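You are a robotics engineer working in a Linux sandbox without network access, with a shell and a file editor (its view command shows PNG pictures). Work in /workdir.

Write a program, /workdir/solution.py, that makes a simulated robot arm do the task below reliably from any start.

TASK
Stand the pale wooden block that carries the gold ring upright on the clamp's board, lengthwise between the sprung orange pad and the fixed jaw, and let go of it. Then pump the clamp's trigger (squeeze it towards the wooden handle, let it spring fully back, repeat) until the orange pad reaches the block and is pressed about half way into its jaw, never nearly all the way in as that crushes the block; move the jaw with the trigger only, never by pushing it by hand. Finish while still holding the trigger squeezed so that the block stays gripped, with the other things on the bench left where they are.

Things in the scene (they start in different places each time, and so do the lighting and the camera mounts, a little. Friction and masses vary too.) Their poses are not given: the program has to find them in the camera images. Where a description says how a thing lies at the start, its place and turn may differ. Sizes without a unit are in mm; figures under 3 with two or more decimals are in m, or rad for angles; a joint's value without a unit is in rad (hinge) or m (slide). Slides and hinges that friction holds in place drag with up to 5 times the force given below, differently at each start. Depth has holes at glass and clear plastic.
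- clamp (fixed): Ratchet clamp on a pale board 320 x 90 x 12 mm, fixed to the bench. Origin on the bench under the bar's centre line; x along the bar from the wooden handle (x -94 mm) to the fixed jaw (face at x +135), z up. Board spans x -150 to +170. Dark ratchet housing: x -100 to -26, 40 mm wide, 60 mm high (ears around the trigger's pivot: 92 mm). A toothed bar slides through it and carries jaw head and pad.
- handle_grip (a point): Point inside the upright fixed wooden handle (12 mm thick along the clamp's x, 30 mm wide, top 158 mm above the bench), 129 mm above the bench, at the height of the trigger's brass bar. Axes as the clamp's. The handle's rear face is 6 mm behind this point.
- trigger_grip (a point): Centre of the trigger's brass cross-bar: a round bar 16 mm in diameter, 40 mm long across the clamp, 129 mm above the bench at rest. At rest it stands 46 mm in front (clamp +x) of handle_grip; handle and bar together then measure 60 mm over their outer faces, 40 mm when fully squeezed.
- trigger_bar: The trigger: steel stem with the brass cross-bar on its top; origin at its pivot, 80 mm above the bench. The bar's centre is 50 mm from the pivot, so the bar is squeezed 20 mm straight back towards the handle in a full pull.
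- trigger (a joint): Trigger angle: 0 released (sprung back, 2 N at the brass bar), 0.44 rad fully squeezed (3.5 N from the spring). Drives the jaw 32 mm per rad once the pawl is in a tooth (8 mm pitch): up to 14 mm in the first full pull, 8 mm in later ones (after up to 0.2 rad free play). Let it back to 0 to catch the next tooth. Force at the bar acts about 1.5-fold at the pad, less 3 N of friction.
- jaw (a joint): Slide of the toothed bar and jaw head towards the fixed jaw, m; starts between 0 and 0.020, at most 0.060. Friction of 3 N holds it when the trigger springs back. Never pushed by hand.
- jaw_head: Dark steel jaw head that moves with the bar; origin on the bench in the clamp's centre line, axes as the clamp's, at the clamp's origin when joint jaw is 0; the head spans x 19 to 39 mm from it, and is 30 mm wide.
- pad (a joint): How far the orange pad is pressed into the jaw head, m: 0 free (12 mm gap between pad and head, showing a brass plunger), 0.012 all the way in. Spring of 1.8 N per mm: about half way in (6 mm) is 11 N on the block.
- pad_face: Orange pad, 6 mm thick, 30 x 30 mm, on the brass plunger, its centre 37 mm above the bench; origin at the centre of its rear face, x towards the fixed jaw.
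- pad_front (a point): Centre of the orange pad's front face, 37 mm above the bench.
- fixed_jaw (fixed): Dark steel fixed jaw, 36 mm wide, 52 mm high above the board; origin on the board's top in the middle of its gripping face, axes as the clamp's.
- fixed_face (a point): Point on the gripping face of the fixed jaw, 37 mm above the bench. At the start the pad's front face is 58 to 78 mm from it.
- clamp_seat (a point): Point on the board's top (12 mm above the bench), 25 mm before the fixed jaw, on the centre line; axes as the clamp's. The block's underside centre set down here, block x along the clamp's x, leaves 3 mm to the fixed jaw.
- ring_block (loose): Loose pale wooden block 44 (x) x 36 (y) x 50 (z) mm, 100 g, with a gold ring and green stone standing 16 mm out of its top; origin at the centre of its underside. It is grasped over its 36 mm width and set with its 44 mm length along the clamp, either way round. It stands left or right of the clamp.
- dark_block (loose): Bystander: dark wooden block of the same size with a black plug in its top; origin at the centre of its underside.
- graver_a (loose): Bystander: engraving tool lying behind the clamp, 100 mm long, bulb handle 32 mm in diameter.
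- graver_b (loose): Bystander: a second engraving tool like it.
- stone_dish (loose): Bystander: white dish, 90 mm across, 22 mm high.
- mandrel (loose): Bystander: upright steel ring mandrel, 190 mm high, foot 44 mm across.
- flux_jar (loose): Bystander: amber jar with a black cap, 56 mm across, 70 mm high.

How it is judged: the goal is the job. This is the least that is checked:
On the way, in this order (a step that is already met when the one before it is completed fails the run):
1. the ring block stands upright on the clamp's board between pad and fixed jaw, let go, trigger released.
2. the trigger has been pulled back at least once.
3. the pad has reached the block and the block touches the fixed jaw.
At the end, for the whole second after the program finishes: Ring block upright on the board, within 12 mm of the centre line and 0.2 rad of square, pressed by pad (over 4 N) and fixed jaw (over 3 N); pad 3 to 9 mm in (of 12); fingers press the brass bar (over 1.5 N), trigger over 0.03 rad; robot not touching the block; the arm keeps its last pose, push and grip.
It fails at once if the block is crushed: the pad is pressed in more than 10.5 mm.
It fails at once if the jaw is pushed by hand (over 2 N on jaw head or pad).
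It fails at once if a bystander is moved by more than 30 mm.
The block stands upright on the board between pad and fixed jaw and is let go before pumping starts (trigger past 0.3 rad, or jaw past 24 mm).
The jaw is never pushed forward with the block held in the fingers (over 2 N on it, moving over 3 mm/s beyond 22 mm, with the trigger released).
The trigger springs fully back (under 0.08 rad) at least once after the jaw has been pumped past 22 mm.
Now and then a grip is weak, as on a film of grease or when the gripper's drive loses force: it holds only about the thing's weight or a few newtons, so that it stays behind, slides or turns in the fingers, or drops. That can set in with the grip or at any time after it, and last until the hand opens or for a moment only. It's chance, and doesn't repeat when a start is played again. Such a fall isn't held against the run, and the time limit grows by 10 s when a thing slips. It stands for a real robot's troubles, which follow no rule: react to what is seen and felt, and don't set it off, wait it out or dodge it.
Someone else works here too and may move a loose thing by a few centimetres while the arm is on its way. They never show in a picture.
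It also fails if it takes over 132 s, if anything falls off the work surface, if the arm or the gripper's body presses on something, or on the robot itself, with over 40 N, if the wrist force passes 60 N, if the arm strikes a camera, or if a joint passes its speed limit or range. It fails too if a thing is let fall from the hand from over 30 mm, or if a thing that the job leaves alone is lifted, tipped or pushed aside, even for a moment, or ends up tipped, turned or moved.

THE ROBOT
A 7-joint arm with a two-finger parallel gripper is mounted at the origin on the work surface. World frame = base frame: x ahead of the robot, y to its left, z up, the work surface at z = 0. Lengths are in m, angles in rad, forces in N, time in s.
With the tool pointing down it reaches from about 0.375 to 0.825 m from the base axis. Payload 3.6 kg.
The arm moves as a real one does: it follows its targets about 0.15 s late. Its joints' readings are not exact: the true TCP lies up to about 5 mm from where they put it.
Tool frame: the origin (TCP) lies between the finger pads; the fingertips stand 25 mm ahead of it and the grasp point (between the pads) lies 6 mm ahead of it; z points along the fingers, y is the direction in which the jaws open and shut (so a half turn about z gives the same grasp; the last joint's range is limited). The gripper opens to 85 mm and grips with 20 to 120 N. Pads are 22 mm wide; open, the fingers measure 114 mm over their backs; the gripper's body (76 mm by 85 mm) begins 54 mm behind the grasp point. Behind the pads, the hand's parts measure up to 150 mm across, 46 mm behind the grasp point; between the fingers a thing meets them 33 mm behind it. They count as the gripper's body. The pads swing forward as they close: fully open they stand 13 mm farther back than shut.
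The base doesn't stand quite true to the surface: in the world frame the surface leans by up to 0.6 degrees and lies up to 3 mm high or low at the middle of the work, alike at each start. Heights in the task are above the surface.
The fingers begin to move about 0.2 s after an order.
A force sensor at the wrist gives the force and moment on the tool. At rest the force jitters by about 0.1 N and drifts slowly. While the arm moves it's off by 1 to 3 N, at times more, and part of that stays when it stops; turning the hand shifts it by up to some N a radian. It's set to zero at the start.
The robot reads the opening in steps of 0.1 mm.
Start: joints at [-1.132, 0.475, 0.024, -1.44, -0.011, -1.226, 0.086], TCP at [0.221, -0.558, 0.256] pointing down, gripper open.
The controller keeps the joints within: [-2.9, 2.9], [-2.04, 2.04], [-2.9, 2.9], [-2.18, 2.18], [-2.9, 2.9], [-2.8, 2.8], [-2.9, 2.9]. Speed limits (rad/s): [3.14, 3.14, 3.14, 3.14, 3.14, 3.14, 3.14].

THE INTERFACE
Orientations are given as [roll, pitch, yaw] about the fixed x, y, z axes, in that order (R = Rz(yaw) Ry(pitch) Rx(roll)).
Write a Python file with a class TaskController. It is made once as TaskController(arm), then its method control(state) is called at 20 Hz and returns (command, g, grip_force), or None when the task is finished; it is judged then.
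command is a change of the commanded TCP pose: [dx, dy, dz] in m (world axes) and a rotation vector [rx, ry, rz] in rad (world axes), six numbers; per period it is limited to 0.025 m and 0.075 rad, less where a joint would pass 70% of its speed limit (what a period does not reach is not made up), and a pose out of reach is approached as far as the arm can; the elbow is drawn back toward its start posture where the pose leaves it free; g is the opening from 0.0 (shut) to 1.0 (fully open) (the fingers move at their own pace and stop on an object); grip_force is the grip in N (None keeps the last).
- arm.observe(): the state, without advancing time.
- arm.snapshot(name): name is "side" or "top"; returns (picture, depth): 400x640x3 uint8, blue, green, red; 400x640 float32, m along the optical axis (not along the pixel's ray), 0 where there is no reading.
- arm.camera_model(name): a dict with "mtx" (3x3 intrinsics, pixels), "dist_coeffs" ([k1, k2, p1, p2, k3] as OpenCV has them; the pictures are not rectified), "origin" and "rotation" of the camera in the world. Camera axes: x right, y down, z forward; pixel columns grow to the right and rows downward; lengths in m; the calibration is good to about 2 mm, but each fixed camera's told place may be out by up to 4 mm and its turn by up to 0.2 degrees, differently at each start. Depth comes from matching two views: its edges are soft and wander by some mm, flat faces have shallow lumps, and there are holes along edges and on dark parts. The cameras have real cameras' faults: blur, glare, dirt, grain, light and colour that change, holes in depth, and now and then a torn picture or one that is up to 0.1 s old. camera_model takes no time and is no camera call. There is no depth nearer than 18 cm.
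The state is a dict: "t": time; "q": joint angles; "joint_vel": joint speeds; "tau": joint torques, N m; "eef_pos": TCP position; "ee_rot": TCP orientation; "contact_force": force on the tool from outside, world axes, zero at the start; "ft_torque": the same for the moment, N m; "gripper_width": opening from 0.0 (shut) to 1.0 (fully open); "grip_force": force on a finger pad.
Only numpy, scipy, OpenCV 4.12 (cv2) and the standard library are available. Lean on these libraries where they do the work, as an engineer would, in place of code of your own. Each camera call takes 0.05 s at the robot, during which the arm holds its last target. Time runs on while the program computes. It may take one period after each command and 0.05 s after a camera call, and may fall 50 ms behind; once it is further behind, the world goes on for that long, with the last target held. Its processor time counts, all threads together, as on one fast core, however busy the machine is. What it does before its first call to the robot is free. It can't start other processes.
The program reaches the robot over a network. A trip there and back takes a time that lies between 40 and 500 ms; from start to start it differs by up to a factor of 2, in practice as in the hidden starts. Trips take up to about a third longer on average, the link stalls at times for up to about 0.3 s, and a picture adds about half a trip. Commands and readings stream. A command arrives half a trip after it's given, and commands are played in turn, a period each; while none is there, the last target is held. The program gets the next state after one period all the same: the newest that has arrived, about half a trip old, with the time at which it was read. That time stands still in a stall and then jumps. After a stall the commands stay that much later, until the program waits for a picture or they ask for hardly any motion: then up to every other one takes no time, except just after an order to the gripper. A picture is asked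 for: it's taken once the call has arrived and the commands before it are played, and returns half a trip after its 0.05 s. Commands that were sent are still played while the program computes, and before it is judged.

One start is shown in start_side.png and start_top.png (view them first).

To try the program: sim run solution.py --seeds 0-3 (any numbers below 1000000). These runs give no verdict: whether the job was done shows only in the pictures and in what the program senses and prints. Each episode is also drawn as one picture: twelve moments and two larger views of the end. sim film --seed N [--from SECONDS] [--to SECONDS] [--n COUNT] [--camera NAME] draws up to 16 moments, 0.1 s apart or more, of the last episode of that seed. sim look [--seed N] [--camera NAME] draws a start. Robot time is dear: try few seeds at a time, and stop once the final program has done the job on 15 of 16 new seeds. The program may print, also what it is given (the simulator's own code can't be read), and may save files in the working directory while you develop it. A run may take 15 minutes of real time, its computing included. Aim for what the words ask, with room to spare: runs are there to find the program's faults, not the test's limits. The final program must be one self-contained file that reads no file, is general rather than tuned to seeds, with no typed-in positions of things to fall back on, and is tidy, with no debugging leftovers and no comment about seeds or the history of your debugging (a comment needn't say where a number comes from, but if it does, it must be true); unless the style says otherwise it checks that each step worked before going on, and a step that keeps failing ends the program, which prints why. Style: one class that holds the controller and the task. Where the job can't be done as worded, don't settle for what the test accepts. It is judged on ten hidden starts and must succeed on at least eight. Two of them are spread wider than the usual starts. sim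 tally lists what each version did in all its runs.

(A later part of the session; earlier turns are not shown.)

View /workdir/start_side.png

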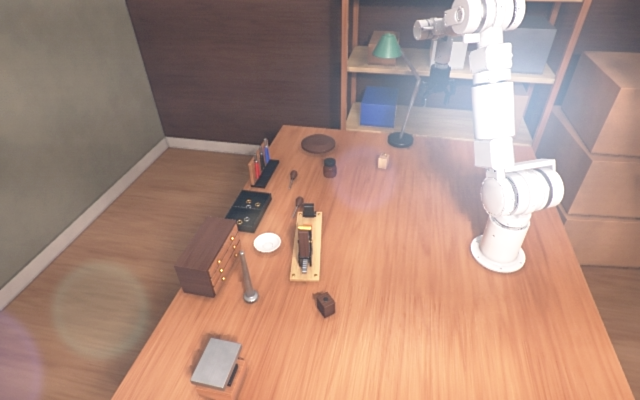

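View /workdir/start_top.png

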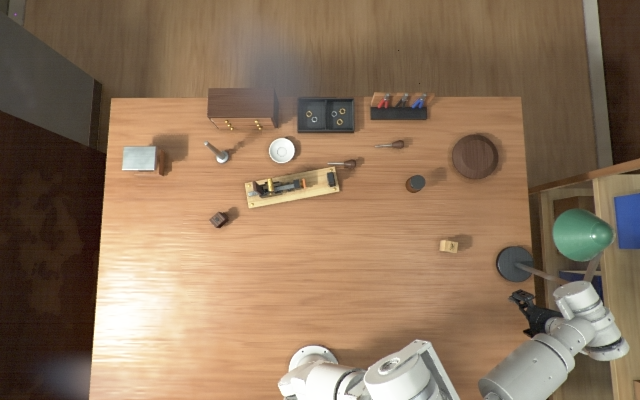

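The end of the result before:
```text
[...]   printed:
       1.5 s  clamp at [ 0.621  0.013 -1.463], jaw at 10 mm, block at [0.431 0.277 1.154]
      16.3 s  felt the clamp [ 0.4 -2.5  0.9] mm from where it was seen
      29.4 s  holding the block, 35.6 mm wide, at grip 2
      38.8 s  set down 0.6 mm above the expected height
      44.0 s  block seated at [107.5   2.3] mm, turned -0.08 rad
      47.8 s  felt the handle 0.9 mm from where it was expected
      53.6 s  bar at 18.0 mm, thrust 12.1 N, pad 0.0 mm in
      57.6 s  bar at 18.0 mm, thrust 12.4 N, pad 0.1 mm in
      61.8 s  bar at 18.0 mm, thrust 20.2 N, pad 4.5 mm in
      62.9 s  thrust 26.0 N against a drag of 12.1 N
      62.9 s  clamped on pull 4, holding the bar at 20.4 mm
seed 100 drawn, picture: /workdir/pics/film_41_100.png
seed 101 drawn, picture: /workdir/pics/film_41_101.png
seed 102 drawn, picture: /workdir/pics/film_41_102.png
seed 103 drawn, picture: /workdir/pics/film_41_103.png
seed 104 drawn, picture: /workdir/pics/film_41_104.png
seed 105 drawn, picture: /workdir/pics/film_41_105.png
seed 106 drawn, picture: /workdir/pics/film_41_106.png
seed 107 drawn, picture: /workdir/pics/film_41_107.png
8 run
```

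```bash
cd /workdir; cat > ends.py <<'E'
import cv2,re,sys,numpy as np
t=open(sys.argv[1]).read();ims=[]
for sd,f in re.findall(r'seed (\d+) drawn, picture: (\S+)',t):
    a=cv2.imread(f)[675:,:600][110:340,60:540];a=cv2.resize(a,None,fx=2,fy=2,interpolation=2);cv2.putText(a,sd,(5,30),0,1,(0,0,255),2);ims.append(a)
cv2.imwrite('z1.png',np.vstack([np.hstack(ims[i:i+2]) for i in range(0,len(ims),2)]))
E
python3 ends.py r1.txt
```

View /workdir/z1.png

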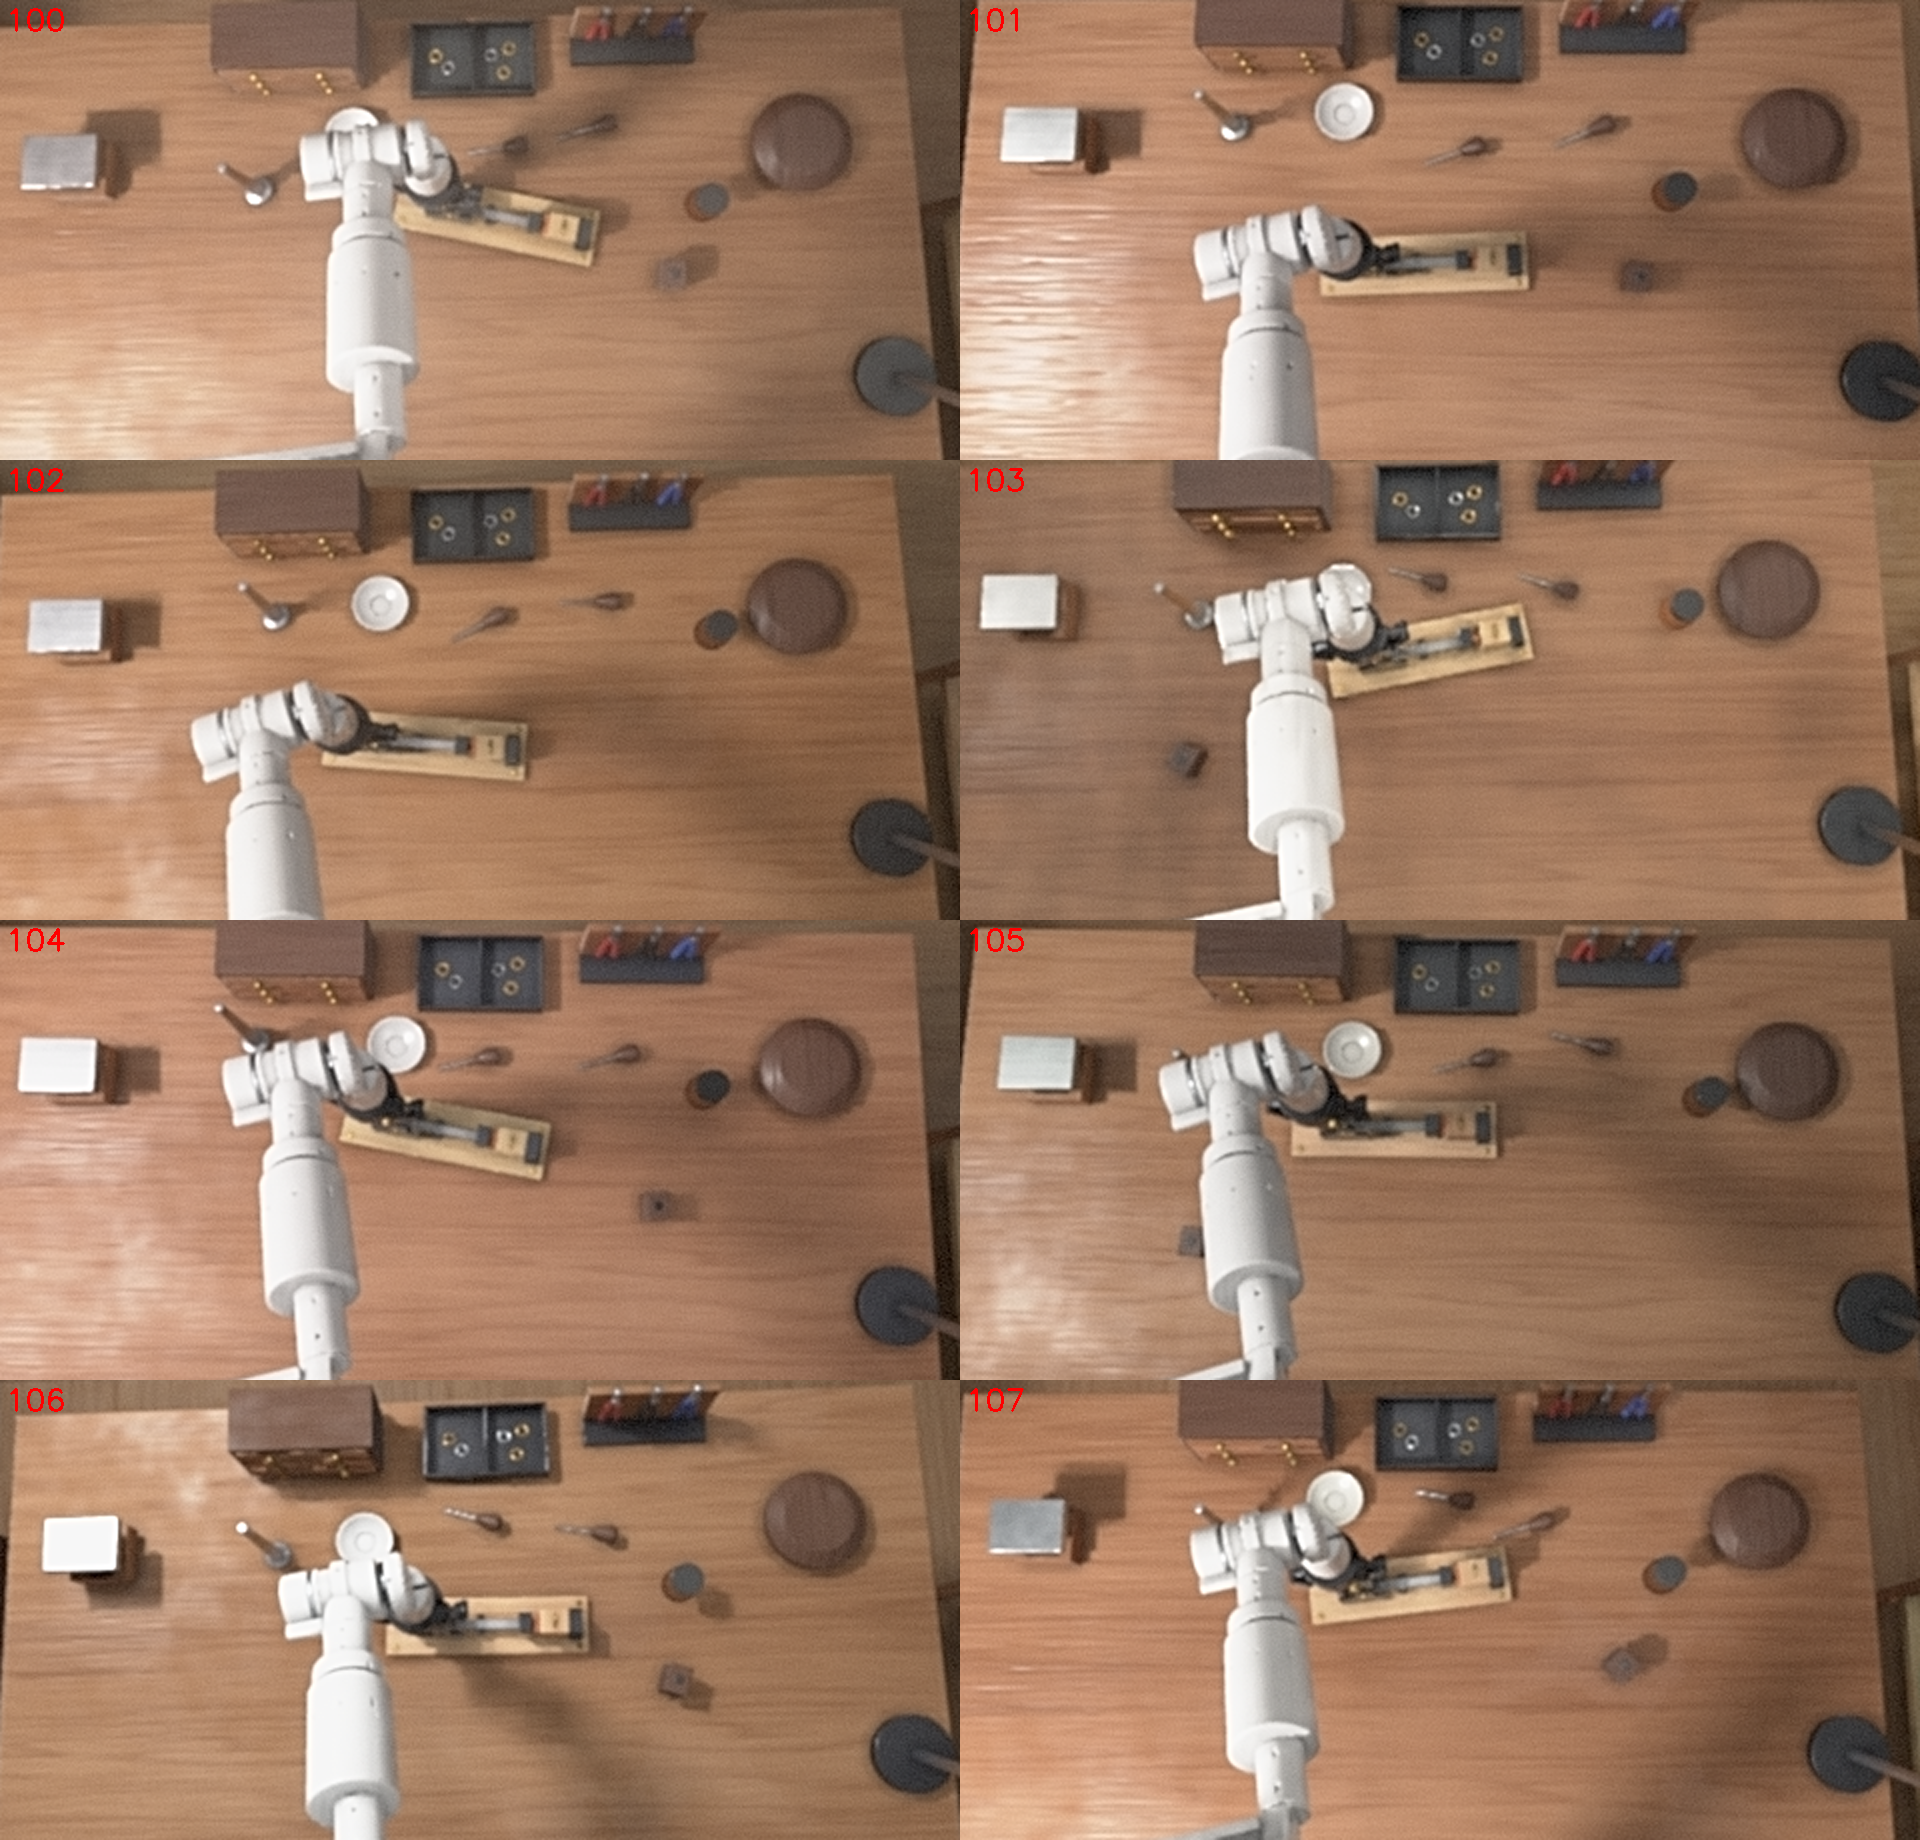

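```bash
cd /workdir; sim run solution.py --seeds 108-115 > r2.txt; grep -v "pad 0\.\|drawn\|printed" r2.txt; python3 ends.py r2.txt
```

View /workdir/z1.png

```text
seed 108: ran (67.25 s, 1.52 s of it while the program computed)
  peaks (forces smoothed over 0.04 s; joint_speed as a share of its limit): {'wrist_N': 17.13, 'joint_speed': 0.42}; upsets: ['ring_block was moved 27 mm at 4.4 s']
       1.7 s  clamp at [ 0.695  0.007 -1.656], jaw at 20 mm, block at [ 0.59  -0.217  1.08 ]
      17.5 s  felt the clamp [ 2.7 -1.6  1.4] mm from where it was seen
      20.6 s  the block is not under the hand, looking again
      34.2 s  holding the block, 35.6 mm wide, at grip 2
      44.2 s  set down 1.3 mm above the expected height
      49.8 s  block seated at [105.5   1.7] mm, turned 0.01 rad
      53.5 s  felt the handle 0.6 mm from where it was expected
      64.4 s  bar at 18.0 mm, thrust 18.7 N, pad 4.4 mm in
      65.6 s  thrust 24.2 N against a drag of 10.8 N
      65.6 s  clamped on pull 3, holding the bar at 20.5 mm
seed 109: ran (64.4 s, 1.6 s of it while the program computed)
  peaks (forces smoothed over 0.04 s; joint_speed as a share of its limit): {'wrist_N': 36.1, 'joint_speed': 0.34}
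       2.4 s  clamp at [ 0.453  0.081 -1.658], jaw at 20 mm, block at [0.605 0.232 1.72 ]
      17.4 s  felt the clamp [ 2.4 -1.   1.5] mm from where it was seen
      31.5 s  holding the block, 37.8 mm wide, at grip 2
      41.3 s  set down -0.0 mm above the expected height
      46.9 s  block seated at [107.   -1.7] mm, turned 0.07 rad
      50.9 s  felt the handle 1.1 mm from where it was expected
      61.5 s  bar at 18.0 mm, thrust 19.1 N, pad 4.4 mm in
      62.7 s  thrust 23.3 N against a drag of 11.1 N
      62.7 s  clamped on pull 3, holding the bar at 20.4 mm
seed 110: ran (71.63 s, 1.29 s of it while the program computed)
  peaks (forces smoothed over 0.04 s; joint_speed as a share of its limit): {'wrist_N': 22.27, 'joint_speed': 0.42}
       2.1 s  clamp at [ 0.595  0.122 -1.575], jaw at 10 mm, block at [0.536 0.385 0.683]
      18.9 s  felt the clamp [ 1.7  0.7 -6.2] mm from where it was seen
      31.9 s  holding the block, 35.6 mm wide, at grip 2
      33.7 s  the grip has gone weak
      44.8 s  set down 3.4 mm above the expected height
      50.2 s  block seated at [108.1  -1.4] mm, turned 0.08 rad
      54.1 s  felt the handle 0.8 mm from where it was expected
      68.8 s  bar at 18.0 mm, thrust 19.9 N, pad 4.3 mm in
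      70.0 s  thrust 23.8 N against a drag of 12.1 N
      70.0 s  clamped on pull 4, holding the bar at 20.6 mm
seed 111: ran (71.2 s, 0.93 s of it while the program computed)
  peaks (forces smoothed over 0.04 s; joint_speed as a share of its limit): {'wrist_N': 30.18, 'joint_speed': 0.33}
       1.4 s  clamp at [ 0.485  0.054 -1.497], jaw at 7 mm, block at [0.462 0.342 1.783]
      15.5 s  felt the clamp [ 0.1 -5.1 -2.3] mm from where it was seen
      29.0 s  holding the block, 35.6 mm wide, at grip 2
      40.4 s  set down 0.2 mm above the expected height
      45.6 s  block seated at [108.1  -0.7] mm, turned -0.09 rad
      50.0 s  felt the handle 1.2 mm from where it was expected
      68.5 s  bar at 18.0 mm, thrust 20.2 N, pad 4.6 mm in
      69.6 s  thrust 25.7 N against a drag of 12.0 N
      69.6 s  clamped on pull 5, holding the bar at 20.2 mm
seed 112: ran (64.9 s, 1.0 s of it while the program computed)
  peaks (forces smoothed over 0.04 s; joint_speed as a share of its limit): {'wrist_N': 18.36, 'joint_speed': 0.51}
       1.5 s  clamp at [ 0.597  0.009 -1.812], jaw at 19 mm, block at [ 0.412 -0.256  0.784]
      17.0 s  felt the clamp [ 2.4 -2.1 -1.4] mm from where it was seen
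      28.7 s  holding the block, 37.1 mm wide, at grip 2
      38.8 s  set down 1.5 mm above the expected height
      44.2 s  block seated at [107.9  -0. ] mm, turned -0.15 rad
      47.9 s  felt the handle 0.7 mm from where it was expected
      62.2 s  bar at 18.0 mm, thrust 12.5 N, pad 4.9 mm in
      63.2 s  thrust 14.2 N against a drag of 3.6 N
      63.2 s  clamped on pull 4, holding the bar at 19.7 mm
seed 113: ran (58.17 s, 1.76 s of it while the program computed)
  peaks (forces smoothed over 0.04 s; joint_speed as a share of its limit): {'wrist_N': 24.71, 'joint_speed': 0.43}
       2.3 s  clamp at [ 0.501 -0.015 -1.521], jaw at 20 mm, block at [ 0.461 -0.288  1.552]
      16.0 s  felt the clamp [ 1.5 -5.  -0.5] mm from where it was seen
      28.4 s  holding the block, 36.8 mm wide, at grip 2
      36.3 s  set down 0.3 mm above the expected height
      41.5 s  block seated at [106.8   3. ] mm, turned -0.04 rad
      45.6 s  felt the handle 1.1 mm from where it was expected
      55.4 s  bar at 18.0 mm, thrust 19.9 N, pad 4.3 mm in
      56.6 s  thrust 27.5 N against a drag of 12.1 N
      56.6 s  clamped on pull 3, holding the bar at 20.6 mm
seed 114: ran (73.58 s, 1.75 s of it while the program computed)
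  peaks (forces smoothed over 0.04 s; joint_speed as a share of its limit): {'wrist_N': 18.81, 'joint_speed': 0.34}
       2.2 s  clamp at [ 0.632 -0.024 -1.473], jaw at 18 mm, block at [ 0.528 -0.377  1.849]
      17.9 s  felt the clamp [-0.3 -0.2 -5. ] mm from where it was seen
      34.9 s  holding the block, 35.6 mm wide, at grip 2
      34.9 s  the grip has gone weak
      46.8 s  set down -5.2 mm above the expected height
      52.3 s  block seated at [106.6   1.7] mm, turned 0.02 rad
      56.7 s  felt the handle 0.9 mm from where it was expected
      70.9 s  bar at 18.0 mm, thrust 16.6 N, pad 4.8 mm in
      71.9 s  thrust 21.5 N against a drag of 7.9 N
      71.9 s  clamped on pull 4, holding the bar at 19.9 mm
seed 115: ran (71.04 s, 1.69 s of it while the program computed)
  peaks (forces smoothed over 0.04 s; joint_speed as a share of its limit): {'wrist_N': 20.79, 'joint_speed': 0.33}
       2.4 s  clamp at [ 0.561 -0.058 -1.419], jaw at 9 mm, block at [0.593 0.211 2.273]
      16.4 s  felt the clamp [ 1.4 -3.5  0.8] mm from where it was seen
      30.7 s  holding the block, 35.6 mm wide, at grip 2
      40.7 s  set down 0.1 mm above the expected height
      46.0 s  block seated at [106.5   0.3] mm, turned 0.02 rad
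      50.3 s  felt the handle 1.0 mm from where it was expected
      68.3 s  bar at 18.0 mm, thrust 20.2 N, pad 4.5 mm in
      69.4 s  thrust 26.4 N against a drag of 12.2 N
      69.4 s  clamped on pull 5, holding the bar at 20.4 mm
8 run
```

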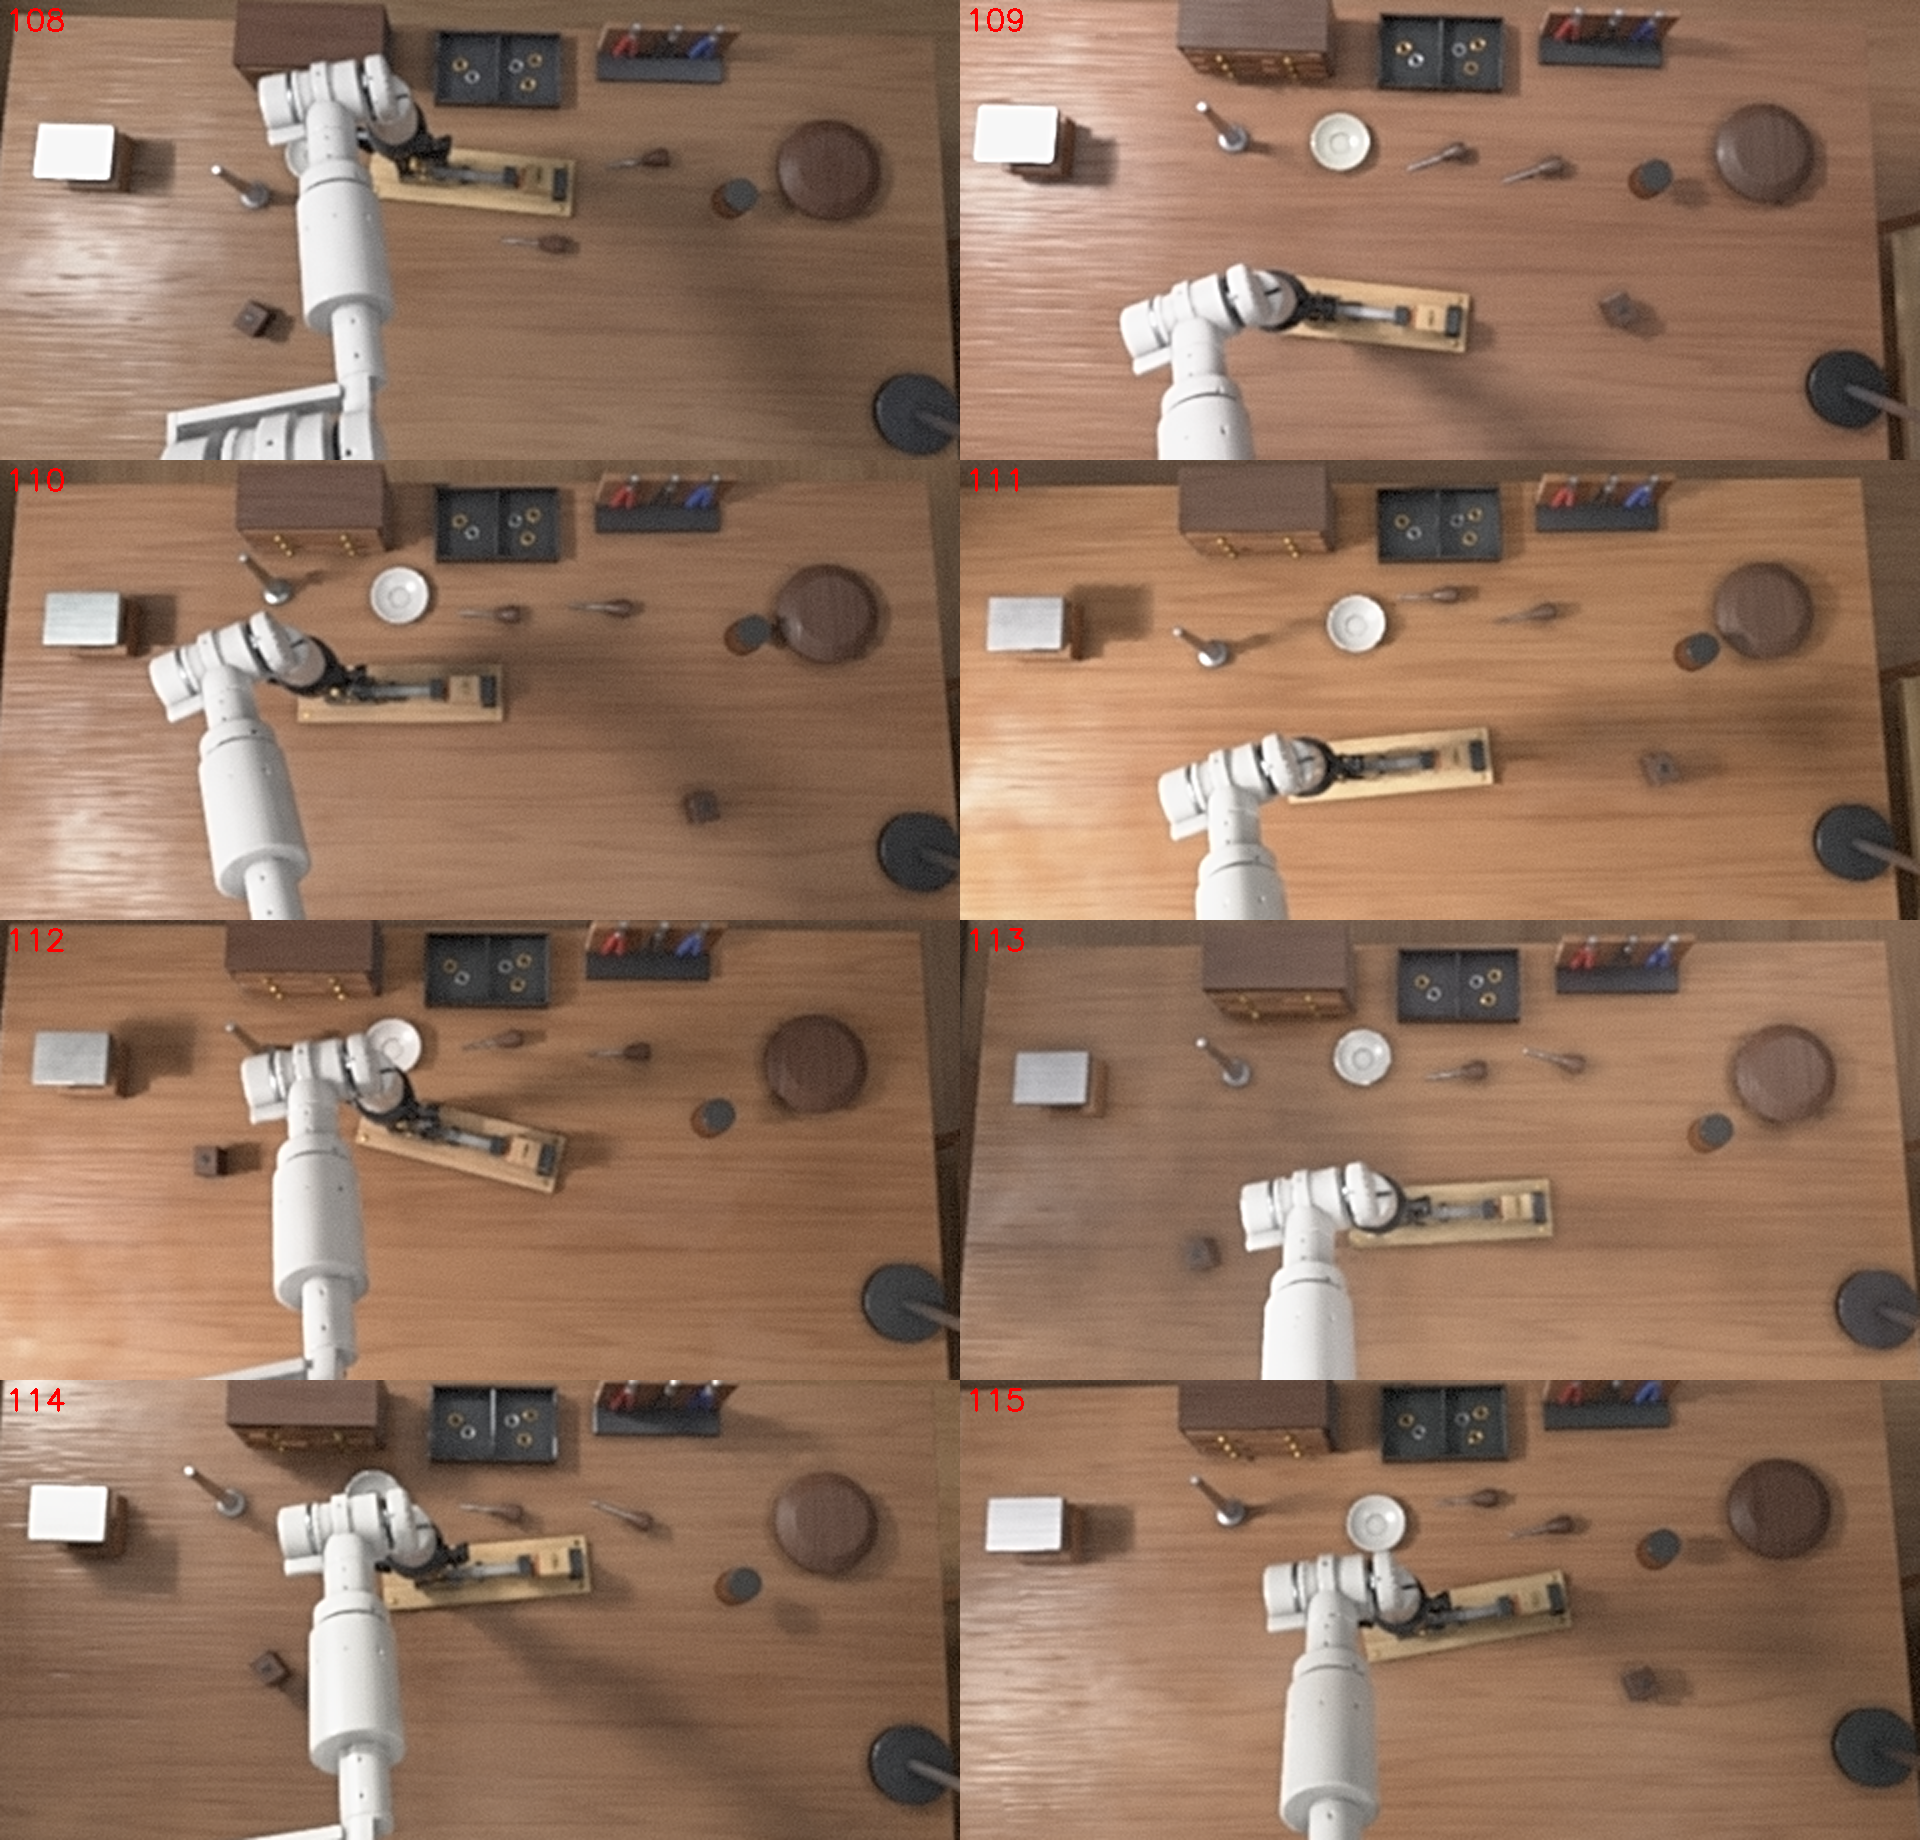

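```bash
cd /workdir; sim tally solution.py | tail -5; find . -maxdepth 1 -name '*.py' ! -name solution.py -delete; rm -rf data __pycache__ z1.png z2.png r1.txt r2.txt; ls; grep -n "open(\|pickle\|seed\|^class \|^import\|^from" solution.py | grep -v room_to_open; wc -l solution.py
```

```text
version 6, dev.py: 4 runs, on seeds 0-1,8,10; peak wrist force 24 N, highest fall 0 mm, largest shift of a thing to be left alone 0 mm
version 7, devA.py: 2 runs, on seeds 20-21; peak wrist force 25 N, highest fall 38 mm, largest shift of a thing to be left alone 0 mm
version 8, devB.py: 2 runs, on seeds 22-23; peak wrist force 31 N, highest fall 54 mm, largest shift of a thing to be left alone 0 mm
version 9, devA.py: 3 runs, on seeds 0,6-7; peak wrist force 26 N, highest fall 126 mm, largest shift of a thing to be left alone 0 mm
version 10, solution.py as it stands: 16 runs, on seeds 100-115; peak wrist force 36 N, highest fall 16 mm, largest shift of a thing to be left alone 0 mm
pics
solution.py
start_side.png
start_top.png
12:from types import SimpleNamespace
14:import cv2
15:import numpy as np
16:from scipy.ndimage import median_filter
17:from scipy.optimize import least_squares
18:from scipy.spatial.transform import Rotation
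56:class TaskController:
897 solution.py
```

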